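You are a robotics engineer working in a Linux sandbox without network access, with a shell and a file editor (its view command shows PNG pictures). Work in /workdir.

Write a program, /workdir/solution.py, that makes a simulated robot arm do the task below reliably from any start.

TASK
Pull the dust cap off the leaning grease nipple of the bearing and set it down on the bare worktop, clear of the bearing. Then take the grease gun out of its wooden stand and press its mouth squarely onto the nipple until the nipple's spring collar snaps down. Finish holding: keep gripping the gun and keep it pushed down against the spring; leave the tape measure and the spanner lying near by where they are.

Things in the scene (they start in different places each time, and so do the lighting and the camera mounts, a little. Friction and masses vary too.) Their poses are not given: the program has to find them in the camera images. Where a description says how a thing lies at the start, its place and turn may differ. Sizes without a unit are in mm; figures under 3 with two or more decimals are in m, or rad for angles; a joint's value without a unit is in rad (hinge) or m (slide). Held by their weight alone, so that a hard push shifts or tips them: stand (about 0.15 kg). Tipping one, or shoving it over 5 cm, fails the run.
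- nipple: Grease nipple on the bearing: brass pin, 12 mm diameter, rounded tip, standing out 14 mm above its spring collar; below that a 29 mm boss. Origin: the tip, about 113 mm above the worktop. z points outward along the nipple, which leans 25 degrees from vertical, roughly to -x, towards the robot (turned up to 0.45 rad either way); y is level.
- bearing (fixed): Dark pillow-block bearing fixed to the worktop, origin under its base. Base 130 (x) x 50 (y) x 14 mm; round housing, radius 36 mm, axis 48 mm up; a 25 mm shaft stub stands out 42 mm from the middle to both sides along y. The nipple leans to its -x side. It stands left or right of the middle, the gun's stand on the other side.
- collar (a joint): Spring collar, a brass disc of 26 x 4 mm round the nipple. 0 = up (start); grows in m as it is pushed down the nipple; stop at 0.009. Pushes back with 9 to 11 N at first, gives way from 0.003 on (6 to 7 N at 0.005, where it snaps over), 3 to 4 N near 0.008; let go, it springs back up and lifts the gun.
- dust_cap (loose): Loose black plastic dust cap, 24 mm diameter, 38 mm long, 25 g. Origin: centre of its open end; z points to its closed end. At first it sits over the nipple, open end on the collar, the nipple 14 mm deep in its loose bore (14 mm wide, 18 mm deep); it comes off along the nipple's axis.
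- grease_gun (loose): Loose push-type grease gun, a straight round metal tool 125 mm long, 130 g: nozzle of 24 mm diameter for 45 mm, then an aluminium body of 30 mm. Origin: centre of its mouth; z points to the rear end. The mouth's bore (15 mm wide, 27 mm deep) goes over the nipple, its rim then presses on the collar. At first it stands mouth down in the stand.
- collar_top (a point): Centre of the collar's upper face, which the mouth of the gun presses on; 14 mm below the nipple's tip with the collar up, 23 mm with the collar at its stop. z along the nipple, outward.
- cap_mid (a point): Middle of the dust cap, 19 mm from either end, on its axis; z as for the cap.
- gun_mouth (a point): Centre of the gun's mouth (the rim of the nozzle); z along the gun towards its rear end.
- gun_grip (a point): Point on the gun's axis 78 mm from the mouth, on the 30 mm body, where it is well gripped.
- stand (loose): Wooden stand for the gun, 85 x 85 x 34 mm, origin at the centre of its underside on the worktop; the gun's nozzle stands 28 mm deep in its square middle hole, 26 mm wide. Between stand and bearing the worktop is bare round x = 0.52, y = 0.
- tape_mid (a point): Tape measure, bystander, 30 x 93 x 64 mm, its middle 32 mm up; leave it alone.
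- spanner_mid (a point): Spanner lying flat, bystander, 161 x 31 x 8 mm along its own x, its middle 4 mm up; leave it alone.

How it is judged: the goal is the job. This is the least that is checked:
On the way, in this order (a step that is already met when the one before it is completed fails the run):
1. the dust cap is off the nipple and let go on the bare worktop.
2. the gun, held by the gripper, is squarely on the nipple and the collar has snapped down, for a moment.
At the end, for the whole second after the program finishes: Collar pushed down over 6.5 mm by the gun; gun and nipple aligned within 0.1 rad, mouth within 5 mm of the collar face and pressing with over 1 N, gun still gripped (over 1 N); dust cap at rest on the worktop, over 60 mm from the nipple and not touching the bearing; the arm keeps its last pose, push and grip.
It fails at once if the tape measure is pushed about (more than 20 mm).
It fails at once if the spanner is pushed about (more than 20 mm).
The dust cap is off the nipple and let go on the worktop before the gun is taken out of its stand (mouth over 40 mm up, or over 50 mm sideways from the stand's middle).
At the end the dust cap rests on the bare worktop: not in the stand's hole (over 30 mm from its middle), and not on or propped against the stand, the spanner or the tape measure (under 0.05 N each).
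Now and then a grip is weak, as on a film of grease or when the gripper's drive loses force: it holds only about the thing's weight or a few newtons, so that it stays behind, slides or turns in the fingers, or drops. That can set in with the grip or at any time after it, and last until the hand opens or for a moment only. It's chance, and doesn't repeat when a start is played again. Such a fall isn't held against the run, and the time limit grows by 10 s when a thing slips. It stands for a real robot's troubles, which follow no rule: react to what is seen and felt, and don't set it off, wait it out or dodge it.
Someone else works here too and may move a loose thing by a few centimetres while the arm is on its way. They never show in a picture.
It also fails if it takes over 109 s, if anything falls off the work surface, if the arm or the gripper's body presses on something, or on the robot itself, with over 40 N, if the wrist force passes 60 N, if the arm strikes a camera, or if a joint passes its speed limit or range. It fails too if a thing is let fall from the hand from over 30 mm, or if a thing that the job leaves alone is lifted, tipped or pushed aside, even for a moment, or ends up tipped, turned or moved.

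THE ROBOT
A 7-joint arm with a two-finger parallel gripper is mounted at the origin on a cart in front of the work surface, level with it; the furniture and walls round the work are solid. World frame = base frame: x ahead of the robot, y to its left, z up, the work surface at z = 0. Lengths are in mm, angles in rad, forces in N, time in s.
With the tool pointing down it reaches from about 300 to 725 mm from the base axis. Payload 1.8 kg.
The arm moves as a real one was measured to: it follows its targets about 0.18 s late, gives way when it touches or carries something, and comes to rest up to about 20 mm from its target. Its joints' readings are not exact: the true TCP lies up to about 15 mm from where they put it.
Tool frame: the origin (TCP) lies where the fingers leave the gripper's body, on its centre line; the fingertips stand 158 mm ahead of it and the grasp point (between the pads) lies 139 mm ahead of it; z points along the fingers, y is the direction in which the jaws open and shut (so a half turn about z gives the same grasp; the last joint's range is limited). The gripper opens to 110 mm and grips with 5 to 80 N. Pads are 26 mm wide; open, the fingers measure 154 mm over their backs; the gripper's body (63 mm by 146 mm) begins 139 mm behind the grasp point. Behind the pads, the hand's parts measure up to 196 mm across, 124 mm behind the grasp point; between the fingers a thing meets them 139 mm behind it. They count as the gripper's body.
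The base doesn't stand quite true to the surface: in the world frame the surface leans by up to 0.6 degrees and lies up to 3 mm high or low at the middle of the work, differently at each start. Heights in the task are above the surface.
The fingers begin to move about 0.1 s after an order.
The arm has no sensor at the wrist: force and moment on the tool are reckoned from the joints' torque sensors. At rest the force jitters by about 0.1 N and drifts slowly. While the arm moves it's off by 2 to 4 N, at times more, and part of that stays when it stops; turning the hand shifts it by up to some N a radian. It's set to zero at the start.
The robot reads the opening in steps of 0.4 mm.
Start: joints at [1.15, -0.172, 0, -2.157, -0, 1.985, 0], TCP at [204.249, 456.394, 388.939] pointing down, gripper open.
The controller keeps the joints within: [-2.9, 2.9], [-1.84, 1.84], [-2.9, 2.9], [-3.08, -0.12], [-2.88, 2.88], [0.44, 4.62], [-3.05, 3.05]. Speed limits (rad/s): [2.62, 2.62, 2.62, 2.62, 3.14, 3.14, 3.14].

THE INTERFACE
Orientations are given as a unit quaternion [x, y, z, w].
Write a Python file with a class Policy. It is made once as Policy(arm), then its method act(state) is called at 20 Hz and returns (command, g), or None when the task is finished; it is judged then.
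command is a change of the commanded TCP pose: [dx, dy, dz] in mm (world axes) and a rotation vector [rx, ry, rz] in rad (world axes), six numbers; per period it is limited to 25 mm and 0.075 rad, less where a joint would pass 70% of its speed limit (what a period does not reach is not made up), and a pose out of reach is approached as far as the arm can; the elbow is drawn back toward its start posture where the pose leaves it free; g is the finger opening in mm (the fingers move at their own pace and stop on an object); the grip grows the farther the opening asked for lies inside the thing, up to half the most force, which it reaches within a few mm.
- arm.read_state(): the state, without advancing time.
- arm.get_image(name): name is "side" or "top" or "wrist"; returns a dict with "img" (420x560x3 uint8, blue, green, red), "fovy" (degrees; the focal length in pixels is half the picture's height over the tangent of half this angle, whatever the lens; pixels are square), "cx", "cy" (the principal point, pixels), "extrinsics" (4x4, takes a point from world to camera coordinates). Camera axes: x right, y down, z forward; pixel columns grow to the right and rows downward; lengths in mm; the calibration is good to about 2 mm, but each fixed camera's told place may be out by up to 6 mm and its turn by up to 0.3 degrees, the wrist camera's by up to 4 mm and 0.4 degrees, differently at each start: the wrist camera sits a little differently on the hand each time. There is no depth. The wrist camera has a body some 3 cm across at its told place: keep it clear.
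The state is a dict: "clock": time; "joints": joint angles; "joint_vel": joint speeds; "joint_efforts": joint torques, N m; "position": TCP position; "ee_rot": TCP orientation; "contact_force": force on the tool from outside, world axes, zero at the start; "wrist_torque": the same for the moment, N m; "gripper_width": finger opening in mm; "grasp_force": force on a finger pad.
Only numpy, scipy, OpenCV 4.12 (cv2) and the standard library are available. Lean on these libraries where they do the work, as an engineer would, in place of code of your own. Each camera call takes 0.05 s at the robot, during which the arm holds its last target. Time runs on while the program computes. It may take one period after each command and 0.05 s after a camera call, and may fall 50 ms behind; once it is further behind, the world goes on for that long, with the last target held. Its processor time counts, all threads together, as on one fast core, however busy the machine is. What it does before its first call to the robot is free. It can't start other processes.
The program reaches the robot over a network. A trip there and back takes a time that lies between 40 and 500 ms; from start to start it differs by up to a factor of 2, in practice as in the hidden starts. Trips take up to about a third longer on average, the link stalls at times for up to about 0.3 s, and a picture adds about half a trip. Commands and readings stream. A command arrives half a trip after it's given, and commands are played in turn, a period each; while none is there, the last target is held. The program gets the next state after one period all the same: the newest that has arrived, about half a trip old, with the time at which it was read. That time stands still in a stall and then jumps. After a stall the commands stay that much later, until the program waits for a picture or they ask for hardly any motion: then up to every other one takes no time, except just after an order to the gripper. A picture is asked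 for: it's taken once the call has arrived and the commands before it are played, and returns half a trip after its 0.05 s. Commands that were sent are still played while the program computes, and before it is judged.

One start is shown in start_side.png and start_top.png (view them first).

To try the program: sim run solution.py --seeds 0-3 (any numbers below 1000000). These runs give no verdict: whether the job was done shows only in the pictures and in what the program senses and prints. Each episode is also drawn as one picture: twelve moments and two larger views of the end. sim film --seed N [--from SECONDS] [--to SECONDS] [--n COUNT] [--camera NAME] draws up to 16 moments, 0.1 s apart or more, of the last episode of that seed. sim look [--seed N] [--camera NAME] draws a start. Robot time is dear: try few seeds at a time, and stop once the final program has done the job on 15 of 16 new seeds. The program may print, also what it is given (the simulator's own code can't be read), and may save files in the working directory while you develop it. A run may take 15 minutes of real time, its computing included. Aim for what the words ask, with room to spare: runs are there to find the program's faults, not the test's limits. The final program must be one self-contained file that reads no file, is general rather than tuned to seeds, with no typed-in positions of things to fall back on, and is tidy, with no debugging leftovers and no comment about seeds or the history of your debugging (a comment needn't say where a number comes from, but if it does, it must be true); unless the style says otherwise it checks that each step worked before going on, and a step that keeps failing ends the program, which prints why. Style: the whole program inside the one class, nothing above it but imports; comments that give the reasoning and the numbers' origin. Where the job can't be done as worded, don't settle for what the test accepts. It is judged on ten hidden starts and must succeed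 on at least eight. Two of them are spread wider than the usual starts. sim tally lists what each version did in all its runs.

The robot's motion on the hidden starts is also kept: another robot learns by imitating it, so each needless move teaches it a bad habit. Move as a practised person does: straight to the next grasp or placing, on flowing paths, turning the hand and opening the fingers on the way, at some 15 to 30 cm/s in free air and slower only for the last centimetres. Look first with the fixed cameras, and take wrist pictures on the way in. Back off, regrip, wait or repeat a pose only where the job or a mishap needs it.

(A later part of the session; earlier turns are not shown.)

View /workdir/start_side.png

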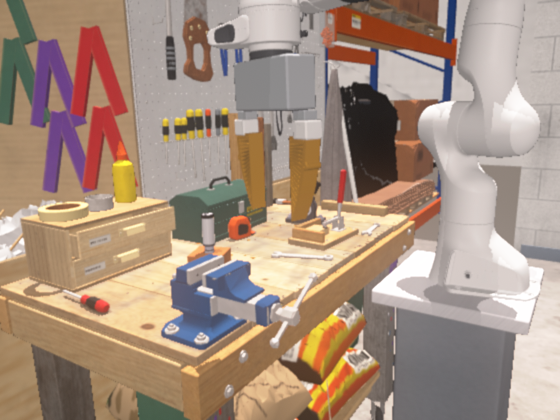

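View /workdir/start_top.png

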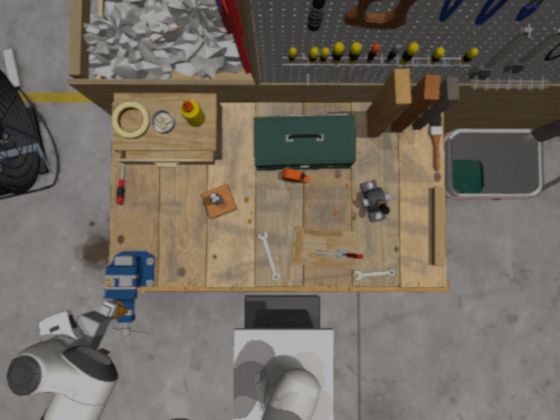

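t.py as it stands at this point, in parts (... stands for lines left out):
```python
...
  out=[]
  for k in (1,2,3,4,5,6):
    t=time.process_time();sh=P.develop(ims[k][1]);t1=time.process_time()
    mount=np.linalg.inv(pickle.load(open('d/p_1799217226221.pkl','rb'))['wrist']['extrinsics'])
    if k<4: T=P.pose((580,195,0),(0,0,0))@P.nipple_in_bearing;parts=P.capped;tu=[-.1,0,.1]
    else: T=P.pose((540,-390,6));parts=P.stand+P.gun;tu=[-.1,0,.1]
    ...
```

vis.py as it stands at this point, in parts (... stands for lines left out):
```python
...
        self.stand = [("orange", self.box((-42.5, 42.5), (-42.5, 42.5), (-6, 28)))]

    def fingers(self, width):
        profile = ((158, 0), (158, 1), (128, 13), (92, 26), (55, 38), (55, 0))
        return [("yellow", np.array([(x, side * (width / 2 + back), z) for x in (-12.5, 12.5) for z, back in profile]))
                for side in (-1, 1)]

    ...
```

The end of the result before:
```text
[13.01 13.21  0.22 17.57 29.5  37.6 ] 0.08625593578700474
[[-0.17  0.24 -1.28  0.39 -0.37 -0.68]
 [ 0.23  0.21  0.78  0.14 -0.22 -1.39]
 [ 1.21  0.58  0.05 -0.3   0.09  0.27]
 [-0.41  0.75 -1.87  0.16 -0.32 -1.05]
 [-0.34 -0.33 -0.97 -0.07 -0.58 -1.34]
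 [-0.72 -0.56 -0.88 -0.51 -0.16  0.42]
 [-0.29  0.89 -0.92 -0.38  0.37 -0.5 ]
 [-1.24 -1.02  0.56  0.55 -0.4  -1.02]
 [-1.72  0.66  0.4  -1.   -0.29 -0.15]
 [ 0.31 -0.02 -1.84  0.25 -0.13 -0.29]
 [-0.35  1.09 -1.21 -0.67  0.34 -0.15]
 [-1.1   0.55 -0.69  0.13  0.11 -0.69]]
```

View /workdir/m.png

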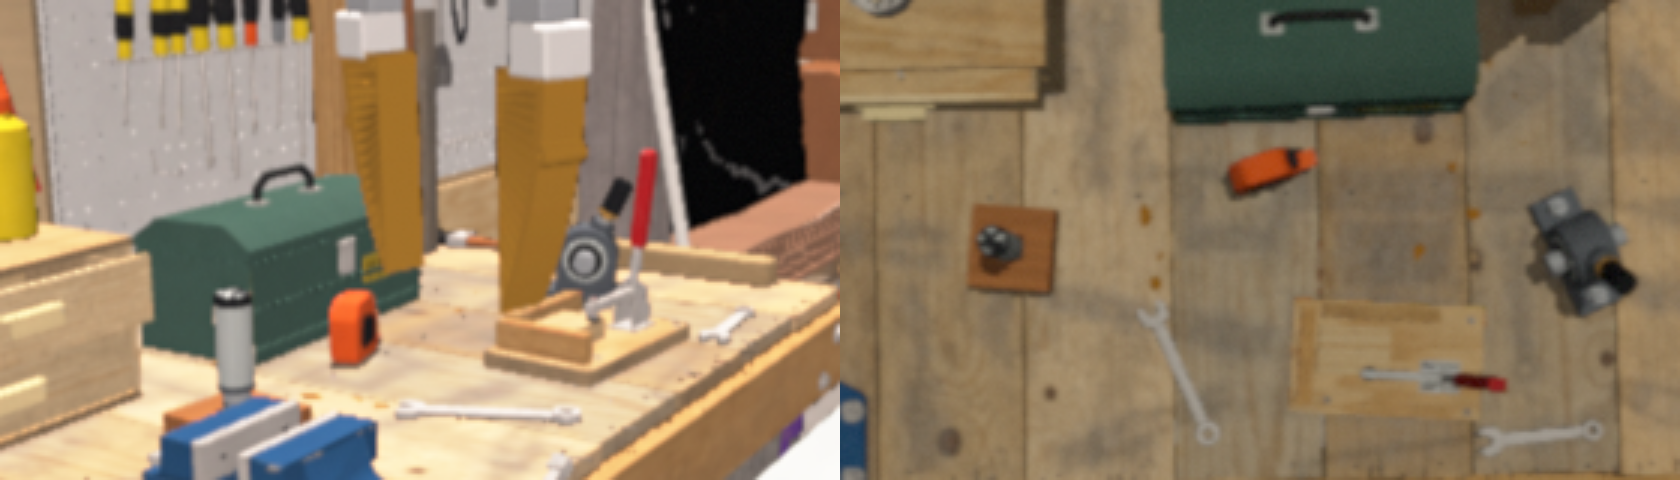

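```bash
cd /workdir; cat > t4.py <<'E'
from t import *
o=pickle.load(open('d/p_1799217226221.pkl','rb'))
Ps=[P.develop(o[n])['K']@o[n]['extrinsics'][:3] for n in('side','top')]
for a,b in (((336,170),(359,248)),((331,202),(346,247)),((120+232/3,120+295/3),(140+(992-840)/3,120+241/3)),((120+355/3,120+293/3),(140+(1268-840)/3,120+168/3))):
    X=cv2.triangulatePoints(*Ps,np.array(a,float),np.array(b,float));print((X[:3]/X[3]).ravel())
E
python3 t4.py
python3 - <<'E'
s=open('/workdir/vis.py').read()
s=s.replace("((158, 0), (158, 1), (128, 13), (92, 26), (55, 38), (55, 0))","((158, 0), (158, 0.2), (125, 17.6), (92, 29.5), (58, 37.6), (58, 0))").replace("(-12.5, 12.5) for z","(-13, 13) for z")
open('/workdir/vis.py','w').write(s)
E
cat > mot.py <<'E'

    def __init__(self, arm):
        self.arm = arm
        self.build_models()
        self.grasp = self.pose((0, 0, 139))
        self.flip = self.pose(turn=(np.pi, 0, 0))
        self.sent = self.pose((204.249, 456.394, 388.939), (0, 0, 1.15)) @ self.flip @ self.grasp
        self.aim = self.sent.copy()
        self.bias = np.zeros(6)
        self.history = []
        self.lag = 0.45
        self.opening = 110.0
        self.mount = np.eye(4)
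        self.script = self.job()

    def act(self, state):
        self.read(state)
        if next(self.script, "done") == "done":
            return None
        target = self.shifted(self.aim, self.bias)
        tcp = np.linalg.inv(self.grasp)
        change = self.gap(target @ tcp, self.sent @ tcp)
        change /= max(1, np.linalg.norm(change[:3]) / 22, np.linalg.norm(change[3:]) / 0.06)
        self.sent = self.shifted(self.sent @ tcp, change) @ self.grasp
        self.history.append((self.clock, self.sent))
        return change, self.opening

    def read(self, state):
        self.clock, self.width, self.squeeze = state["clock"], state["gripper_width"], state["grasp_force"]
        self.force = np.array(state["contact_force"])
        self.hand = self.pose(state["position"], Rotation.from_quat(state["ee_rot"]).as_rotvec()) @ self.grasp

    def shifted(self, T, change):
        moved = self.pose(T[:3, 3] + change[:3], change[3:])
        moved[:3, :3] = moved[:3, :3] @ T[:3, :3]
        return moved

    @staticmethod
    def gap(A, B):
        return np.r_[A[:3, 3] - B[:3, 3], Rotation.from_matrix(A[:3, :3] @ B[:3, :3].T).as_rotvec()]

    def along(self, T, distance):
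        return T @ self.pose((0, 0, distance))

    def sent_at(self, time):
        return next((T for t, T in reversed(self.history) if t <= time), self.history[0][1])

    def adapt(self, gain, skip=None):
        error = self.gap(self.sent_at(self.clock - self.lag), self.hand) - self.bias
        if skip is not None:
            error[:3] -= skip * (error[:3] @ skip)
        self.bias = np.clip(self.bias + gain * error, -np.repeat((25, 0.08), 3), np.repeat((25, 0.08), 3))

    def move(self, *legs, smooth=0.5, steer=None, until=None):
        start = self.aim
        knots = np.array([np.zeros(6)] + [self.gap(T, start) for T, _ in legs])
        steps = np.diff(knots, axis=0)
        spans = np.maximum(np.linalg.norm(steps[:, :3], axis=1) / [speed for _, speed in legs],
                           np.linalg.norm(steps[:, 3:], axis=1) / 0.9)
        times = np.r_[0, np.cumsum(spans + 1e-3)]
        kernel = np.hanning(round(smooth / 0.05) + 2)[1:-1]
        ticks = 0.05 * np.arange(2 - len(kernel), np.ceil(times[-1] / 0.05) + len(kernel))
        path = np.column_stack([np.convolve(np.interp(ticks, times, column), kernel / kernel.sum(), "valid") for column in knots.T])
        for point in path:
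            if until and until():
                return False
            self.aim = self.shifted(start, point)
            if steer is not None:
                self.adapt(0.1, steer)
            yield
        return True

    def wait(self, seconds, until=None, gain=0):
        end = self.clock + seconds
        while self.clock < end:
            if until and until():
                return True
            self.adapt(gain)
            yield
        return False

    def picture(self, name):
        asked = self.clock
        raw = self.arm.get_image(name)
        self.read(self.arm.read_state())
        shot = self.develop(raw)
        if name == "wrist":
            if not hasattr(self, "camera"):
                self.camera = shot["E"] @ self.hand
            shot["hand"] = np.linalg.inv(shot["E"]) @ self.camera
            shot["E"] = self.camera @ self.mount @ np.linalg.inv(shot["hand"])
            hidden = self.paint(shot, shot["hand"] @ np.linalg.inv(self.grasp), self.fingers(self.width), np.zeros_like(shot["free"]))
            hidden[330:] = 1
            shot["free"] -= cv2.dilate(hidden, np.ones((7, 7)))
        return shot

    def job(self):
        P = self
        top = self.picture("top")
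        top["free"] = self.paint(top, np.eye(4), [(0, self.box((340, 680), (-490, 500), (0,)))], top["free"] * 0)
        B, s = P.search(top, P.pose((520, 0, 0)) @ P.nipple_in_bearing, P.block[:1], [0], 480)
        B, s2 = P.search(top, B, P.capped, np.arange(-.6, .61, .15), 30)
        B, q = P.fit(top, B, P.capped, (10, 10, 1, .04, .01, .1), (3, 2))
        S, s3 = P.search(top, P.pose((520, 0, 6)), P.stand + P.gun, [0], 480)
        S, s4 = P.search(top, S, P.stand + P.gun, np.arange(-.75, .76, .25), 30)
        S, q2 = P.fit(top, S, P.stand + P.gun, (10, 10, 1, .01, .01, .1), (3, 2))
        print(B[:3, 3], S[:3, 3], s2, q, s4, q2)
        shot = self.picture("wrist")
        shot["free"][:330, :490] = 1
        tcp = shot["hand"] @ np.linalg.inv(self.grasp)
        T, q = P.fit(shot, tcp, P.fingers(self.width), (2, 2, 2, .004, .004, .004), (14, 8, 4, 3))
        self.mount = np.linalg.inv(shot["hand"]) @ T @ self.grasp
        print("mount", self.mount[:3, 3], q)
        self.opening = 56
        self.history.append((self.clock, self.sent))
        grip = lambda: self.along(B, 14) @ self.flip
        self.bias[2] = 5
        yield from self.move((self.along(grip(), -135), 280), (self.along(grip(), -75), 180))
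        shot = self.picture("wrist")
        B, s = P.search(shot, B, P.capped, [0], 45)
        B, q = P.fit(shot, B, P.capped, (10, 10, 10, .04, .015, .08))
        print("bearing", B[:3, 3], s, q)
        n = B[:3, 2]
        yield from self.move((self.along(grip(), -45), 120), smooth=0.3)
        yield from self.move((self.along(grip(), -15), 100), (grip(), 60), smooth=0.3, steer=n)
        yield from self.wait(0.5, gain=0.1)
        self.picture("wrist")
        self.opening = 14
        yield from self.wait(1.5, until=lambda: self.squeeze > 10)
        yaw = np.arctan2(-B[0, 1], B[1, 1])
        down = self.pose(turn=(0, 0, yaw)) @ self.flip
        at = lambda x, y, z: self.shifted(down, np.array((x, y, z, 0, 0, 0)))
        floor = B[2, 3] - 113
        yield from self.move((self.along(grip(), -45), 90), (at(520, B[1, 3] * 0.5, 170), 250), (at(515, 0, 90), 250),
                             (at(515, 0, floor + 45), 150), (at(515, 0, floor + 22), 50))
        yield from self.wait(0.7)
        yield from self.move((at(515, 0, floor + 14), 10), smooth=0.1)
        yield from self.wait(0.7)
        self.picture("wrist")
        self.opening = 80
        yield from self.wait(0.4)
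        hold = lambda z: at(*S[:2, 3], S[2, 3] + z)
        yield from self.move((at(515, 0, floor + 90), 180), (at(*(S[:2, 3] * 0.6 + (206, 0)), 210), 280), (hold(210), 250), (hold(180), 180))
        shot = self.picture("wrist")
        S, s = P.search(shot, S, P.stand + P.gun, np.arange(-.75, .76, .25), 70)
        S, q = P.fit(shot, S, P.stand + P.gun, (10, 10, 10, .015, .015, .1))
        print("stand", S[:3, 3], s, q)
        up = np.array((0, 0, 1.))
        yield from self.move((hold(150), 120), smooth=0.3)
        yield from self.move((hold(95), 150), (hold(78), 60), smooth=0.3, steer=up)
        yield from self.wait(0.4, gain=0.1)
        shot = self.picture("wrist")
        S2, q = P.fit(shot, S, P.stand + P.gun, (10, 10, 10, .015, .015, .1))
        print("stand", S2[:3, 3], q, self.hand[:3, 3])
        self.opening = 18
        yield from self.wait(1.5, until=lambda: self.squeeze > 20)
        self.picture("wrist")
        on = lambda d: self.along(B, 78 + d) @ self.flip
        yield from self.move((hold(125), 100), (hold(190), 200), (at(520, 0, 240), 280), (on(70), 250), (on(30), 120))
        yield from self.wait(0.8, gain=0.05)
        shot = self.picture("wrist")
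        yield from self.move((on(8), 60), steer=n)
        yield from self.wait(0.8, gain=0.1)
        shot = self.picture("wrist")
        yield from self.move((on(-35), 12), until=lambda: np.linalg.norm(self.force) > 22)
        yield from self.wait(0.8)
        shot = self.picture("wrist")
        self.picture("side")
E
cat > harness.py <<'E'


import pickle, time, os
_Base = Policy
class _Arm:
    def __init__(s, arm, o): s.a, s.o = arm, o
    def read_state(s): return s.a.read_state()
    def get_image(s, n):
        im = s.a.get_image(n); s.o._ims.append((n, im, s.a.read_state())); return im
class Policy(_Base):
    def __init__(s, arm):
        s._ims, s._log, s._fits = [], [], []
        np.set_printoptions(precision=2, suppress=True)
        _Base.__init__(s, _Arm(arm, s))
    def fit(s, shot, T, parts, *a, **k):
        r = _Base.fit(s, shot, T, parts, *a, **k)
        s._fits.append((len(s._ims) - 1, T, r, parts, shot['E'], shot['K'], shot.get('hand'), a, k)); return r
    def act(s, st):
        try: r = _Base.act(s, st)
        except Exception:
            import traceback; print(traceback.format_exc()); r = None
        s._log.append((st, s.aim, s.sent, s.bias.copy(), s.opening, s.hand))
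        if r is None or st['clock'] > 105 or len(s._log) % 400 == 0:
            if not hasattr(s, '_name'): s._name = '/workdir/d/r_%d.pkl' % (time.time() * 1000); print(s._name)
            pickle.dump(dict(log=s._log, ims=s._ims, fits=s._fits, mount=s.mount, camera=s.camera), open(s._name, 'wb'))
        return r
E
cat vis.py mot.py harness.py > dev.py; sim run dev.py --seeds 1
cat > show.py <<'E'
import sys,glob,pickle,numpy as np,cv2
from scipy.spatial.transform import Rotation as R
np.set_printoptions(precision=1,suppress=True,linewidth=220,sign=' ',floatmode='fixed')
f=sys.argv[1] if sys.argv[1]!='-' else sorted(glob.glob('d/r_*'))[-1]
o=pickle.load(open(f,'rb'));t0,t1,k=float(sys.argv[2]),float(sys.argv[3]),int(sys.argv[4])
fm=lambda v,p=1:' '.join(f'{x:6.{p}f}' for x in v)
print('t | aim xyz | err(tool) | rot err mrad | bias(tool) | F(tool) | w sq')
for i,(st,aim,sent,bias,g,hand) in enumerate(o['log']):
    if t0<=st['clock']<=t1 and i%k==0:
        A=aim[:3,:3];print(f"{st['clock']:5.2f}",fm(aim[:3,3]),'|',fm(A.T@(hand[:3,3]-aim[:3,3])),'|',fm(R.from_matrix(A.T@hand[:3,:3]).as_rotvec()*1e3,0),'|',fm(A.T@bias[:3]),'|',fm(A.T@st['contact_force']),'|',fm([st['gripper_width'],st['grasp_force']]))
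print([(n,round(s['clock'],1)) for n,_,s in o['ims']])
I=[i[1]['img'] for i in o['ims'][2:]];I+=[I[0]*0]*(-len(I)%3)
cv2.imwrite('m.png',np.vstack([np.hstack(I[i:i+3]) for i in range(0,len(I),3)]))
E
python3 show.py - 3 40 3
```

View /workdir/m.png

```text
[ 385.86 -205.56  195.02]
[ 386.58 -183.38  101.53]
[527.42 260.45 129.16]
[600.62  -3.69  62.96]
seed 1: ran (35.85 s, 0.12 s of it while the program computed)
  peaks (forces smoothed over 0.04 s; joint_speed as a share of its limit): {'wrist_N': 15.03, 'joint_speed': 0.55}
  printed:
    [ 486.98 -327.75  110.79] [527.66 262.47   6.  ] 0.6256824135780334 0.8333333333333334 0.746641993522644 1.0
    mount [-2.37 -2.42 -0.63] 0.9476439790575916
    bearing [ 488.69 -353.59  110.27] 0.6118535399436951 0.8870056497175142
    stand [544.1  247.35   9.22] 0.7858293056488037 0.9
    stand [541.83 249.22   7.98] 0.9292452830188679 [547.39 247.59  85.14]
    /workdir/d/r_1799217807036.pkl
seed 1 drawn, picture: /workdir/pics/film_4_1.png
1 run
t | aim xyz | err(tool) | rot err mrad | bias(tool) | F(tool) | w sq
 3.06  359.5 -103.3  247.1 |   50.3 -140.5    6.3 |     41    -89   -134 |    1.5    0.2   -4.8 |   -1.4   -1.7   -0.9 |   55.9    0.0
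 3.22  370.7 -143.7  246.9 |   37.7 -144.1    6.1 |     46    -94   -134 |    1.6    0.2   -4.7 |   -1.8   -1.3   -0.5 |   55.9    0.0
 3.31  382.0 -184.2  246.7 |   33.6 -165.4    6.9 |     52   -100   -151 |    1.7    0.2   -4.7 |   -3.5   -2.0   -0.4 |   55.9    0.0
 3.43  393.2 -224.6  246.5 |   28.1 -178.6    5.8 |     56    -92   -160 |    1.8    0.2   -4.7 |   -2.1   -1.5   -0.0 |   55.9    0.0
 3.66  404.4 -265.1  246.3 |   19.2 -161.9    2.0 |     49    -66   -143 |    1.9    0.1   -4.6 |   -4.1   -2.1   -0.2 |   55.9    0.0
 3.80  415.6 -304.9  245.7 |   12.4 -163.4    0.2 |     43    -68   -147 |    2.0    0.1   -4.6 |   -3.7   -2.7    0.5 |   55.9    0.0
 3.97  426.8 -334.2  239.4 |    7.2 -150.3   -7.3 |     43    -58   -133 |    2.1    0.1   -4.5 |   -4.9   -1.4   -0.2 |   55.9    0.0
 4.12  437.7 -342.5  221.5 |    2.9 -120.2  -27.5 |     39    -42   -100 |    2.1    0.0   -4.5 |   -3.5   -0.1   -0.4 |   55.9    0.0
 4.27  446.7 -340.4  201.5 |   -1.6  -79.5  -49.9 |     32    -21    -57 |    2.1    0.0   -4.5 |   -5.2   -1.8   -1.1 |   55.9    0.0
 4.41  450.7 -339.1  192.5 |   -3.7  -43.7  -57.7 |     28      0    -20 |    2.1    0.0   -4.5 |   -5.2   -0.7   -1.1 |   55.9    0.0
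 4.53  451.2 -339.0  191.5 |   -4.2  -20.8  -50.9 |     23     11      1 |    2.1    0.0   -4.5 |   -6.4   -0.1   -0.8 |   55.9    0.0
 5.21  452.9 -341.8  188.2 |   -3.7  -11.2   -0.3 |     10    -28     16 |    2.1    0.0   -4.5 |   -3.4   -2.0   -2.0 |   55.9    0.0
 5.35  459.0 -351.6  176.7 |   -0.4  -22.0  -11.9 |     -3    -26     41 |    2.1    0.0   -4.5 |   -3.6   -2.1   -2.2 |   55.9    0.0
 5.51  464.5 -360.6  166.2 |    3.3  -32.1  -22.3 |    -14    -22     65 |    2.1    0.0   -4.5 |   -3.9   -2.1   -2.3 |   55.9    0.0
 5.67  465.8 -362.6  163.9 |    6.8  -33.7  -23.8 |    -11     -0     65 |    2.1    0.0   -4.5 |   -4.8   -3.5   -2.4 |   55.9    0.0
 5.81  467.3 -362.0  160.3 |    7.8  -28.8  -21.0 |      2     40     57 |    1.2    3.8   -4.5 |   -5.6    0.1   -0.8 |   55.9    0.0
 5.97  472.5 -359.9  148.0 |    4.7  -24.1  -27.9 |     21     73     43 |    0.3    8.3   -4.5 |   -7.7   -3.3   -0.6 |   55.9    0.0
 6.10  477.8 -357.9  135.8 |   -0.7  -10.1  -39.4 |     -0     29     26 |    0.6    9.8   -4.5 |   -5.6   -1.6   -0.1 |   55.9    0.0
 6.26  481.4 -356.5  127.3 |   -3.2   -3.6  -39.9 |    -11    -24     10 |    1.7    9.0   -4.5 |   -4.8   -2.9   -1.3 |   55.9    0.0
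 6.40  483.2 -355.8  123.2 |   -4.0   -3.2  -36.2 |     -5    -36      7 |    2.4    9.0   -4.5 |   -5.8   -2.4   -2.2 |   55.9    0.0
 6.56  483.3 -355.7  123.0 |   -4.4   -3.0  -26.3 |      3    -37      4 |    3.1   10.0   -3.3 |   -3.0   -2.1    0.3 |   55.9    0.0
 6.72  483.3 -355.7  123.0 |   -4.2   -4.0  -13.3 |     13    -38      2 |    3.8   10.8   -1.0 |   -4.3   -0.9   -0.6 |   55.9    0.0
 6.85  483.3 -355.7  123.0 |   -4.4   -4.4   -4.6 |     17    -36      1 |    4.5   11.4   -0.4 |   -4.0   -2.6    0.4 |   55.9    0.0
 7.02  483.3 -355.7  123.0 |   -5.8   -3.4    1.2 |     19    -33      1 |    5.5   12.0   -1.4 |   -2.6   -0.6   -0.3 |   55.9    0.0
 7.67  483.3 -355.7  123.0 |   -3.6    4.8    8.4 |      7    -12      6 |    5.8   12.1   -1.8 |   -5.0   -1.2   -0.8 |   55.9    0.0
 7.85  483.3 -355.7  123.0 |   -2.3    5.3    6.8 |      5     -8      5 |    5.8   12.1   -1.8 |   -4.2   -1.2   -1.3 |   55.9    0.0
 7.99  483.3 -355.7  123.0 |   -1.7    5.3    6.5 |      5     -7      5 |    5.8   12.1   -1.8 |   -3.9   -0.1   -1.3 |   55.9    0.0
 8.14  483.3 -355.7  123.0 |   -1.0    1.8    7.8 |     15     -4      3 |    5.8   12.1   -1.8 |   -4.1  -11.9   -8.6 |   25.3    4.7
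 8.27  482.8 -355.9  124.0 |   -0.7   -0.5    9.0 |     21     -1      1 |    5.8   12.1   -1.8 |   -5.4   -4.3   -0.7 |   21.5   40.0
 8.40  480.2 -356.9  130.1 |   -0.9   -0.4   16.0 |     23      2      1 |    5.8   12.1   -1.8 |   -5.2   -3.6   -1.5 |   21.5   40.0
 8.60  475.4 -358.8  141.4 |   -0.8   -0.3   28.3 |     24      4     -5 |    5.8   12.1   -1.8 |   -5.7   -4.3   -2.7 |   21.5   40.0
 8.74  470.6 -359.9  153.3 |   -1.3    0.6   41.2 |     25      7     -9 |    5.8   12.1   -1.8 |   -5.5   -4.0   -1.7 |   21.5   40.0
 8.82  470.5 -349.4  161.9 |   -7.2   10.1   47.4 |     24     34    -13 |    5.8   12.1   -1.9 |   -5.3   -3.8   -0.7 |   21.5   40.0
 9.02  478.0 -320.7  165.2 |  -22.8   34.8   40.2 |     20     97    -23 |    5.6   12.1   -2.3 |   -5.3   -6.2    2.5 |   21.5   40.0
 9.19  488.4 -285.0  166.4 |  -43.8   68.0   24.2 |      5    176    -25 |    5.4   12.1   -2.8 |   -3.9   -1.3   -0.1 |   21.5   40.0
 9.32  498.9 -249.1  167.6 |  -68.0  102.5   10.7 |    -15    254    -21 |    5.2   12.1   -3.3 |   -5.3   -2.5    0.3 |   21.5   40.0
 9.50  509.2 -213.1  168.5 |  -84.8  124.5    4.2 |    -20    295    -16 |    4.9   12.1   -3.7 |   -6.1    1.5   -0.2 |   21.5   40.0
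 9.64  516.8 -177.7  165.5 |  -85.8  130.2    3.3 |    -10    289    -13 |    4.7   12.1   -4.0 |   -5.4    0.5    1.2 |   21.5   40.0
 9.78  518.9 -143.1  154.5 |  -73.7  132.8   -7.9 |    -12    241    -14 |    4.6   12.1   -4.1 |   -6.9   -1.3    1.0 |   21.5   40.0
 9.93  518.1 -108.9  139.3 |  -55.0  129.0  -23.6 |    -21    166    -16 |    4.6   12.1   -4.1 |   -3.7   -0.4    0.9 |   21.5   40.0
10.09  517.1  -74.8  123.9 |  -45.3  123.2  -38.1 |    -17     92    -18 |    4.6   12.1   -4.1 |   -2.8   -1.0    1.1 |   21.5   40.0
10.23  516.2  -40.9  108.4 |  -40.1  125.0  -53.1 |    -18     51    -17 |    4.6   12.1   -4.1 |   -3.6   -1.4    0.8 |   21.5   40.0
10.38  515.4  -12.9   91.7 |  -34.0  122.5  -63.0 |    -14     30    -17 |    4.6   12.1   -4.1 |   -2.8   -1.4   -1.3 |   21.5   40.0
10.55  515.0   -1.1   71.7 |  -28.4   98.8  -66.5 |     -1      9    -15 |    4.6   12.1   -4.1 |   -3.6   -0.7    1.1 |   21.5   40.0
10.67  515.0    0.0   51.6 |  -20.9   75.3  -73.7 |      0      5    -14 |    4.6   12.1   -4.1 |   -3.1   -0.8    0.4 |   21.5   40.0
10.82  515.0    0.0   38.0 |   -9.4   41.5  -70.3 |     -0      2    -15 |    4.6   12.1   -4.1 |   -1.1   -2.1    0.0 |   21.5   40.0
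10.99  515.0    0.0   29.7 |    0.1   13.1  -60.7 |     -3      3    -17 |    4.6   12.1   -4.1 |   -1.2   -2.6   -0.3 |   21.5   40.0
11.15  515.0    0.0   23.1 |    2.5    3.6  -47.4 |     -4      4    -18 |    4.6   12.1   -4.1 |   -2.5   -0.5    0.4 |   21.5   40.0
11.30  515.0    0.0   19.8 |    1.4    4.0  -31.1 |     -3      3    -18 |    4.6   12.1   -4.1 |   -2.8    0.1    1.2 |   21.5   40.0
11.44  515.0    0.0   19.3 |    0.8    5.0  -17.6 |     -2     -0    -17 |    4.6   12.1   -4.1 |   -3.3   -0.2    0.6 |   21.5   40.0
11.58  515.0    0.0   19.3 |    0.8    5.6   -9.2 |     -1     -1    -17 |    4.6   12.1   -4.1 |   -1.7   -1.0    0.6 |   21.5   40.0
11.75  515.0    0.0   19.3 |    0.9    6.1   -3.7 |     -1     -1    -16 |    4.6   12.1   -4.1 |   -2.8   -1.1    1.7 |   21.5   40.0
11.89  515.0    0.0   19.3 |    1.1    6.3   -2.4 |     -1     -0    -16 |    4.6   12.1   -4.1 |   -5.0   -0.9   -3.1 |   21.5   42.4
11.97  515.0    0.0   19.3 |    1.0    6.3   -2.4 |     -1     -0    -16 |    4.6   12.1   -4.1 |   -4.8   -1.0   -3.2 |   21.5   42.5
12.18  515.0    0.0   19.0 |    1.0    6.3   -2.6 |     -2     -1    -17 |    4.6   12.1   -4.1 |   -4.8   -0.7   -3.5 |   21.5   42.5
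12.35  515.0    0.0   17.5 |    1.0    6.3   -4.1 |     -2     -1    -17 |    4.6   12.1   -4.1 |   -4.9   -0.7   -3.9 |   21.5   42.6
12.48  515.0    0.0   16.0 |    1.0    6.3   -5.6 |     -2     -1    -17 |    4.6   12.1   -4.1 |   -4.9   -0.9   -4.3 |   21.5   42.7
12.64  515.0    0.0   14.5 |    1.0    6.3   -7.1 |     -3     -1    -18 |    4.6   12.1   -4.1 |   -4.9   -1.2   -4.7 |   21.5   42.8
12.77  515.0    0.0   13.0 |    1.0    6.3   -8.6 |     -3     -1    -18 |    4.6   12.1   -4.1 |   -5.1   -1.4   -4.9 |   21.5   42.8
12.88  515.0    0.0   11.5 |    1.1    6.3  -10.1 |     -3     -1    -18 |    4.6   12.1   -4.1 |   -5.0   -1.4   -4.9 |   21.5   42.9
13.06  515.0    0.0   11.3 |    1.1    6.3  -10.3 |     -4     -2    -18 |    4.6   12.1   -4.1 |   -5.1   -1.4   -5.1 |   21.5   43.0
13.19  515.0    0.0   11.3 |    1.1    6.3  -10.3 |     -4     -2    -18 |    4.6   12.1   -4.1 |   -5.4   -1.5   -5.2 |   21.5   43.0
13.34  515.0    0.0   11.3 |    1.1    6.3  -10.3 |     -5     -2    -18 |    4.6   12.1   -4.1 |   -5.2   -1.6   -5.5 |   21.5   43.1
13.54  515.0    0.0   11.3 |    1.1    6.3  -10.2 |     -5     -2    -19 |    4.6   12.1   -4.1 |   -5.3   -1.9   -6.7 |   21.5   43.6
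13.69  515.0    0.0   11.3 |    1.1    6.3  -10.2 |     -5     -2    -19 |    4.6   12.1   -4.1 |   -5.3   -1.9   -6.7 |   21.5   43.6
14.43  515.0    0.0   11.3 |    1.1    6.2  -10.2 |     -6     -2    -19 |    4.6   12.1   -4.1 |   -5.2   -2.3   -6.8 |   21.5   43.7
14.61  515.0    0.0   11.3 |    1.1    6.2  -10.2 |     -6     -2    -19 |    4.6   12.1   -4.1 |   -5.3   -2.3   -6.8 |   21.5   43.7
14.75  515.0    0.0   11.4 |    1.1    6.2  -10.1 |     -6     -2    -19 |    4.6   12.1   -4.1 |   -5.2   -2.3   -6.8 |   21.5   43.7
14.91  515.0    0.0   16.4 |    2.8    7.0   -5.2 |     -8      3    -19 |    4.6   12.1   -4.1 |   -4.1   -3.8   -5.1 |   57.1    2.6
15.06  515.0    0.0   34.5 |    3.7    6.8   12.8 |     -9      5    -20 |    4.6   12.1   -4.1 |   -4.4   -3.0   -4.9 |   79.0    2.6
15.19  515.0    0.6   60.6 |    3.6    7.0   39.0 |    -10      5    -20 |    4.6   12.1   -4.1 |   -5.0   -2.4   -5.7 |   79.8    2.7
15.36  515.4    9.3   87.3 |   -0.2   14.9   65.6 |    -10      5    -20 |    4.6   12.1   -4.1 |   -4.7   -2.3   -4.9 |   80.1    2.5
15.50  516.6   34.0  113.3 |   -9.9   38.5   89.7 |    -12      8    -19 |    4.6   12.1   -4.1 |   -3.4   -0.2    1.4 |   80.1    0.0
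15.62  518.2   66.5  139.1 |  -22.6   70.0  106.3 |    -14     12    -17 |    4.6   12.1   -4.1 |   -4.8   -1.1    2.7 |   80.1    0.0
15.72  519.8   99.6  164.9 |  -35.8  100.3  117.1 |    -15     10    -18 |    4.6   12.1   -4.1 |   -4.2   -1.7    1.5 |   80.1    0.0
15.88  521.4  132.8  189.7 |  -45.1  124.7  111.8 |    -18     12    -18 |    4.6   12.1   -4.1 |   -4.9    0.2    0.2 |   80.1    0.0
16.09  523.1  167.4  206.6 |  -44.2  121.8   86.6 |    -21     16    -17 |    4.6   12.1   -4.1 |   -3.4    1.1   -0.4 |   80.1    0.0
16.25  524.8  204.1  212.6 |  -44.8  119.0   64.9 |    -22     17    -20 |    4.6   12.1   -4.1 |   -3.7   -2.1    0.5 |   80.1    0.0
16.41  526.5  238.6  212.7 |  -45.1  116.8   38.4 |    -23     18    -21 |    4.6   12.1   -4.1 |   -2.6   -0.5   -0.6 |   80.1    0.0
16.56  527.5  258.5  202.7 |  -40.0  104.7    6.0 |    -23     22    -21 |    4.6   12.1   -4.1 |   -3.1   -0.6    0.6 |   80.1    0.0
16.68  527.7  262.4  189.8 |  -32.2   83.3  -19.9 |    -22     28    -19 |    4.6   12.1   -4.1 |   -5.3   -0.4   -1.8 |   80.1    0.0
16.81  527.7  262.5  186.1 |  -20.9   52.5  -30.4 |    -17     32    -18 |    4.6   12.1   -4.1 |   -5.2   -0.8   -0.5 |   80.1    0.0
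17.46  528.5  261.7  184.7 |   -5.3    7.5    3.0 |     -7     -9    -14 |    4.6   12.1   -4.1 |   -2.6   -0.9    0.1 |   80.1    0.0
17.62  534.7  256.0  174.5 |   -7.3   -0.3   -8.8 |     -7     -6    -14 |    4.6   12.1   -4.1 |   -2.8   -1.6    0.4 |   80.1    0.0
17.77  542.1  249.2  162.4 |  -11.1  -10.0  -21.4 |     -7     -5    -15 |    4.6   12.1   -4.1 |   -2.7   -2.2    0.6 |   80.1    0.0
17.91  544.1  247.4  159.2 |  -12.2  -12.4  -24.5 |     -7     -5    -15 |    4.6   12.1   -4.1 |   -2.8   -2.5    0.3 |   80.1    0.0
18.02  544.1  247.4  153.4 |  -11.8  -10.4  -29.7 |     -8     -4    -12 |    5.8   10.8   -4.1 |   -3.9   -3.2   -0.2 |   80.1    0.0
18.20  544.1  247.4  133.0 |   -7.1   -1.1  -41.7 |    -10     -1      1 |    6.8   10.0   -4.1 |   -3.1    0.5   -1.5 |   80.1    0.0
18.38  544.1  247.4  111.5 |   -3.7    7.9  -49.6 |    -11     -4     12 |    7.3    9.0   -4.1 |   -3.6   -1.3   -0.4 |   80.1    0.0
18.52  544.1  247.4   97.9 |   -2.3    8.9  -57.1 |    -10     -6     14 |    7.6    7.2   -4.1 |   -4.2   -1.6   -0.6 |   80.1    0.0
18.68  544.1  247.4   89.7 |    1.4    6.5  -57.5 |     -9      0     11 |    7.3    6.1   -4.1 |   -2.1   -0.1   -1.6 |   80.1    0.0
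18.74  544.1  247.4   87.2 |    2.9    5.5  -52.6 |     -8      2      9 |    6.5    5.5   -4.1 |   -2.7    0.5   -0.1 |   80.1    0.0
18.95  544.1  247.4   87.2 |    3.6    3.4  -22.0 |     -4     -0      7 |    5.8    5.2   -2.0 |   -3.2    0.9    0.7 |   80.1    0.0
19.10  544.1  247.4   87.2 |    3.3    1.9   -6.3 |     -2     -4      5 |    5.3    4.9   -1.7 |   -2.9   -0.4    0.8 |   80.1    0.0
19.26  544.1  247.4   87.2 |    3.2    1.1    0.2 |     -2     -6      4 |    4.9    4.8   -2.1 |   -2.7   -0.3   -0.3 |   80.1    0.0
19.93  544.1  247.4   87.2 |    3.1    1.0    2.2 |     -6     -3      2 |    4.9    4.8   -2.1 |   -3.6    0.2   -0.0 |   80.1    0.0
20.07  544.1  247.4   87.2 |    3.2    1.1    2.2 |     -6     -3      2 |    4.9    4.8   -2.1 |   -3.8    0.2    0.2 |   80.1    0.0
20.23  544.1  247.4   87.2 |    3.2    1.2    2.2 |     -6     -3      2 |    4.9    4.8   -2.1 |   -3.8    0.1    0.1 |   79.4    0.0
20.32  544.1  247.4   87.2 |    3.2    1.3    2.2 |     -7     -3      2 |    4.9    4.8   -2.1 |   -3.7    0.1    0.6 |   51.0    0.0
20.97  544.1  247.4   87.6 |    3.2    0.8    2.8 |    -10     -2     -0 |    4.9    4.8   -2.1 |   -3.8    0.3   -2.2 |   27.6   39.9
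21.15  544.1  247.4   92.6 |    3.2    0.8    7.8 |    -11     -2     -0 |    4.9    4.8   -2.1 |   -3.8    0.3   -2.1 |   27.6   39.9
21.27  544.1  247.4  104.8 |    3.2    0.8   20.0 |    -11     -2     -0 |    4.9    4.8   -2.1 |   -3.7    0.3   -2.2 |   27.6   39.9
21.45  544.1  247.4  119.9 |    3.2    0.8   35.1 |    -11     -2     -0 |    4.9    4.8   -2.1 |   -3.7    0.1   -1.7 |   27.6   39.9
21.59  544.1  247.4  138.9 |    3.2    1.2   53.9 |    -12     -2     -0 |    4.9    4.8   -2.1 |   -2.7    0.8    1.5 |   27.6   39.9
21.75  544.1  247.1  165.0 |    4.3    2.2   77.8 |    -13      2     -0 |    4.9    4.8   -2.1 |   -3.9   -0.5    2.7 |   27.6   39.9
21.86  543.3  239.0  190.2 |   10.2   -4.5   97.0 |    -14     10     -0 |    4.9    4.8   -2.1 |   -3.3   -2.1    1.9 |   27.6   39.9
22.06  540.6  211.1  204.4 |   23.7  -28.6   89.8 |    -17     15     -1 |    4.9    4.8   -2.1 |   -1.9   -1.1    2.4 |   27.6   39.9
22.17  536.7  171.0  211.8 |   43.1  -63.6   80.1 |    -20     16     -1 |    4.9    4.8   -2.1 |   -2.7   -1.6    2.9 |   27.6   39.9
22.36  532.6  129.8  218.6 |   62.1  -96.3   51.3 |    -23     18     -2 |    4.9    4.8   -2.1 |   -2.6   -2.7    1.5 |   27.6   39.9
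22.51  528.6   88.6  225.4 |   76.8 -120.3   35.9 |    -25     21     -4 |    4.9    4.8   -2.1 |   -3.4   -2.1   -0.6 |   27.6   39.9
22.63  524.6   47.4  232.2 |   90.4 -138.6   32.3 |    -27     21     -6 |    4.9    4.8   -2.1 |   -2.4   -3.7    1.1 |   27.6   39.9
22.80  519.7    7.1  237.7 |   93.7 -132.7   32.8 |    -29      8     -7 |    4.9    4.8   -2.1 |   -2.6   -3.1    1.4 |   27.6   39.9
22.94  512.6  -30.9  240.2 |   94.5 -124.7   33.1 |    -29    -25     -4 |    4.9    4.8   -1.9 |   -2.5   -1.8    0.9 |   27.6   39.9
23.07  504.1  -67.5  240.9 |   97.2 -122.5   31.8 |    -27    -68     -3 |    5.0    4.8   -1.7 |   -2.7   -2.7   -0.0 |   27.6   39.9
23.25  495.5 -104.0  241.3 |   93.0 -109.5   26.3 |    -22   -108     -2 |    5.1    4.8   -1.5 |   -2.8   -0.5    1.0 |   27.6   39.9
23.39  486.8 -140.4  241.8 |   94.2 -107.6   25.5 |    -19   -142     -2 |    5.1    4.8   -1.3 |   -2.2   -1.5    1.6 |   27.6   39.9
23.56  478.2 -176.9  242.2 |   86.9 -102.1   25.5 |    -13   -172     -3 |    5.2    4.8   -1.1 |   -2.8   -1.9    1.8 |   27.6   39.9
23.70  469.6 -213.4  242.7 |   84.9 -102.9   28.5 |    -10   -182     -4 |    5.2    4.8   -0.8 |   -1.5   -1.2    1.0 |   27.6   39.9
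23.84  461.0 -249.8  243.2 |   82.5 -105.3   32.1 |     -5   -186     -4 |    5.3    4.8   -0.6 |   -2.6    0.3    0.3 |   27.6   39.9
24.00  452.4 -286.3  243.6 |   77.7 -105.3   34.6 |     -0   -183     -4 |    5.3    4.8   -0.4 |   -3.9   -1.3    1.1 |   27.6   39.9
24.13  443.8 -322.8  244.1 |   77.1 -110.5   38.2 |      5   -186     -5 |    5.3    4.8   -0.2 |   -4.9   -2.6    0.2 |   27.6   39.9
24.24  436.7 -355.5  242.9 |   78.5 -117.6   40.7 |      8   -192     -5 |    5.3    4.8    0.0 |   -3.1   -0.9   -0.6 |   27.6   39.9
24.46  436.1 -371.7  234.7 |   57.3  -95.2   22.5 |     14   -140     -5 |    5.3    4.8    0.1 |   -4.9   -0.6    1.0 |   27.6   39.9
24.58  441.5 -372.1  220.6 |   41.3  -78.0   -0.2 |     17    -99     -5 |    5.3    4.8    0.2 |   -4.2   -1.7    2.2 |   27.6   39.9
24.75  445.7 -370.5  210.8 |   20.7  -45.7  -21.3 |      6    -40     -5 |    5.3    4.8    0.2 |   -4.4   -1.8    1.5 |   27.6   39.9
24.88  446.7 -370.1  208.5 |    5.6  -20.3  -29.0 |     -8     -7     -3 |    5.3    4.8    0.2 |   -4.9    0.5   -0.7 |   27.6   39.9
25.06  446.7 -370.1  208.4 |   -6.1   -3.2  -22.1 |    -11      6     -1 |    5.8    5.2    1.0 |   -6.7   -0.2    0.4 |   27.6   39.9
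25.20  446.7 -370.1  208.4 |   -6.4   -5.0   -6.8 |      8      1     -1 |    6.7    5.7    1.6 |   -5.0   -1.8   -0.8 |   27.6   39.9
25.32  446.7 -370.1  208.4 |   -4.4   -8.3    4.5 |     20     -5     -2 |    7.2    6.6    1.1 |   -4.6   -1.6    1.5 |   27.6   39.9
25.48  446.7 -370.1  208.4 |   -3.5   -9.1   10.7 |     25     -9     -3 |    7.4    7.7   -0.4 |   -5.3   -1.6    1.4 |   27.6   39.9
25.63  446.7 -370.1  208.4 |   -3.5   -7.2    9.6 |     22     -8     -3 |    7.8    8.5   -1.6 |   -5.6   -0.6    1.5 |   27.6   39.9
25.80  446.7 -370.1  208.4 |   -2.0   -2.7    5.6 |     13     -4     -2 |    8.2    9.1   -2.2 |   -4.2   -1.5    1.6 |   27.6   39.9
26.46  447.4 -369.8  206.8 |   -1.9   -2.5    3.7 |     13     -4     -2 |    8.7    9.7   -2.2 |   -5.2   -1.1    2.3 |   27.6   39.9
26.63  449.7 -368.9  201.4 |   -1.8   -2.6   -2.2 |     13     -4     -2 |    9.0   10.2   -2.2 |   -5.3   -1.1    2.4 |   27.6   39.9
26.76  452.9 -367.7  194.0 |   -1.7   -2.6  -10.3 |     13     -4     -2 |    9.2   10.5   -2.2 |   -5.4   -0.7    2.2 |   27.6   39.9
26.80  454.8 -366.9  189.4 |   -1.6   -2.6  -15.3 |     13     -4     -2 |    9.4   10.9   -2.2 |   -5.3   -0.6    2.1 |   27.6   39.9
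27.07  455.3 -366.7  188.4 |    1.1   -1.2  -15.3 |      8      1     -1 |    9.1   11.0   -2.2 |   -5.3   -0.9    1.3 |   27.6   39.9
27.15  455.3 -366.7  188.4 |    1.8   -0.7  -13.5 |      7      2     -1 |    8.7   11.0   -1.9 |   -6.0    0.4    1.8 |   27.6   39.9
27.37  455.3 -366.7  188.4 |    3.0    0.8   -6.5 |      5      3     -1 |    8.1   10.9   -0.1 |   -5.9   -1.5    1.1 |   27.6   39.9
27.52  455.3 -366.7  188.4 |    3.2    1.9    0.4 |      4      2     -2 |    7.5   10.5   -0.3 |   -6.5   -1.3    1.0 |   27.6   39.9
27.67  455.3 -366.7  188.4 |    2.5    2.2    4.0 |      5     -1     -1 |    7.1   10.0   -1.6 |   -5.4   -1.2    0.5 |   27.6   39.9
27.82  455.3 -366.7  188.4 |    2.0    2.7    4.4 |      4     -1     -1 |    6.9    9.6   -2.6 |   -5.0   -1.4    0.0 |   27.6   39.9
28.57  455.3 -366.7  188.4 |    0.7    4.1    4.0 |      1      1      1 |    6.8    9.4   -2.8 |   -4.7   -0.6    1.1 |   27.6   39.9
28.74  455.5 -366.6  187.8 |    0.8    4.0    3.4 |      1      1      1 |    6.8    9.4   -2.8 |   -4.7   -0.7    1.5 |   27.6   39.9
28.83  456.1 -366.4  186.5 |    0.9    4.0    2.0 |      1      1      1 |    6.8    9.4   -2.8 |   -4.7   -0.6    1.5 |   27.6   39.9
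29.01  456.8 -366.1  184.9 |    0.9    4.0    0.2 |      1      1      1 |    6.8    9.4   -2.8 |   -4.5   -0.8    1.5 |   27.6   39.9
29.19  457.5 -365.9  183.2 |    1.0    3.9   -1.5 |      2      1      1 |    6.8    9.4   -2.8 |   -4.3   -0.9    1.9 |   27.6   39.9
29.32  458.2 -365.6  181.6 |    1.1    3.8   -3.0 |      1      1      1 |    6.8    9.4   -2.8 |   -4.9   -1.2    1.4 |   27.6   39.9
29.49  458.9 -365.3  180.0 |    1.0    3.4   -3.8 |      1      1      0 |    6.8    9.4   -2.8 |   -4.3   -1.2    0.7 |   27.6   39.9
29.62  459.6 -365.0  178.3 |    1.2    2.8   -4.5 |      1      1     -0 |    6.8    9.4   -2.8 |   -4.5   -0.9    1.0 |   27.6   39.9
29.77  460.3 -364.8  176.7 |    1.5    1.9   -5.0 |      1      2     -0 |    6.8    9.4   -2.8 |   -5.5   -1.0    0.6 |   27.6   39.9
29.91  461.0 -364.5  175.1 |    1.9    1.3   -5.6 |      2      3     -0 |    6.8    9.4   -2.8 |   -5.3   -0.9    1.2 |   27.6   39.9
30.07  461.7 -364.2  173.4 |    2.3    0.9   -5.5 |      2      4     -1 |    6.8    9.4   -2.8 |   -5.9   -1.2   -0.4 |   27.6   39.9
30.23  462.4 -363.9  171.8 |    2.5    0.8   -5.2 |      2      4     -1 |    6.8    9.4   -2.8 |   -5.0   -2.3    1.1 |   27.6   39.9
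30.39  463.1 -363.7  170.2 |    2.5    0.8   -4.9 |      3      4     -1 |    6.8    9.4   -2.8 |   -4.6   -3.3    0.6 |   27.6   39.9
30.50  463.8 -363.4  168.5 |    2.5    0.8   -5.3 |      3      4     -1 |    6.8    9.4   -2.8 |   -3.4   -3.4    1.5 |   27.6   39.9
30.69  464.5 -363.1  166.9 |    2.6    0.7   -4.9 |      3      4     -1 |    6.8    9.4   -2.8 |   -4.3   -3.2    1.3 |   27.6   39.9
30.82  465.2 -362.8  165.3 |    2.6    0.9   -6.4 |      3      5     -1 |    6.8    9.4   -2.8 |   -4.0   -4.5   -1.6 |   27.6   39.9
30.98  465.9 -362.6  163.6 |    2.6    0.8   -8.1 |      3      6     -1 |    6.8    9.4   -2.8 |   -4.1   -3.9   -2.1 |   27.6   39.9
31.13  466.6 -362.3  162.0 |    2.6    0.8   -9.9 |      3      6     -1 |    6.8    9.4   -2.8 |   -4.5   -4.2   -3.2 |   27.6   39.9
31.25  467.3 -362.0  160.3 |    2.5    0.8  -11.7 |      3      7     -1 |    6.8    9.4   -2.8 |   -4.6   -4.5   -4.3 |   27.6   39.9
31.43  468.0 -361.7  158.7 |    2.5    0.8  -13.4 |      3      8     -1 |    6.8    9.4   -2.8 |   -4.9   -4.6   -6.0 |   27.6   39.9
31.57  468.7 -361.5  157.1 |    2.5    0.8  -15.2 |      3      8     -1 |    6.8    9.4   -2.8 |   -5.3   -5.0   -7.4 |   27.6   39.9
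31.69  469.4 -361.2  155.4 |    2.4    0.8  -16.9 |      3      9     -1 |    6.8    9.4   -2.8 |   -5.5   -5.4   -8.4 |   27.6   39.9
31.82  470.1 -360.9  153.8 |    2.4    0.8  -18.7 |      3      9     -1 |    6.8    9.4   -2.8 |   -5.8   -5.8   -9.8 |   27.6   39.9
31.97  470.8 -360.6  152.2 |    2.5    0.9  -20.3 |      2     10     -1 |    6.8    9.4   -2.8 |   -5.6   -6.1  -10.0 |   27.6   39.9
32.17  471.4 -360.4  150.6 |    2.9    0.9  -21.2 |      0     11     -2 |    6.8    9.4   -2.8 |   -6.2   -5.5  -10.3 |   27.6   39.9
32.33  471.9 -360.2  149.6 |    2.9    0.7  -21.4 |     -1     11     -2 |    6.8    9.4   -2.8 |   -6.5   -5.0  -10.5 |   27.6   39.9
32.48  472.0 -360.2  149.3 |    2.9    0.6  -19.8 |     -2     11     -2 |    6.8    9.4   -2.8 |   -6.2   -5.1   -9.8 |   27.6   39.9
32.62  472.0 -360.2  149.3 |    3.1    0.5  -15.3 |     -3     11     -2 |    6.8    9.4   -2.8 |   -6.1   -3.0   -5.7 |   27.6   39.9
32.78  472.0 -360.2  149.3 |    3.5    0.7  -14.4 |     -4     11     -2 |    6.8    9.4   -2.8 |   -6.1   -6.1  -13.2 |   27.6   40.0
32.93  472.0 -360.2  149.3 |    3.5    0.7  -14.4 |     -4     11     -2 |    6.8    9.4   -2.8 |   -6.2   -5.8  -13.0 |   27.6   40.0
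33.02  472.0 -360.2  149.3 |    3.5    0.7  -14.4 |     -4     12     -2 |    6.8    9.4   -2.8 |   -6.3   -5.7  -12.9 |   27.6   40.0
33.21  472.0 -360.2  149.3 |    3.5    0.7  -14.4 |     -3     12     -2 |    6.8    9.4   -2.8 |   -6.4   -5.6  -12.8 |   27.6   40.0
33.35  472.0 -360.2  149.3 |    3.5    0.7  -14.4 |     -3     12     -2 |    6.8    9.4   -2.8 |   -6.4   -5.4  -12.6 |   27.6   40.0
[('top', 0.3), ('wrist', 0.8), ('wrist', 5.1), ('wrist', 7.6), ('wrist', 14.3), ('wrist', 17.4), ('wrist', 19.8), ('wrist', 20.9), ('wrist', 26.3), ('wrist', 28.5), ('wrist', 33.9), ('side', 34.4)]
```

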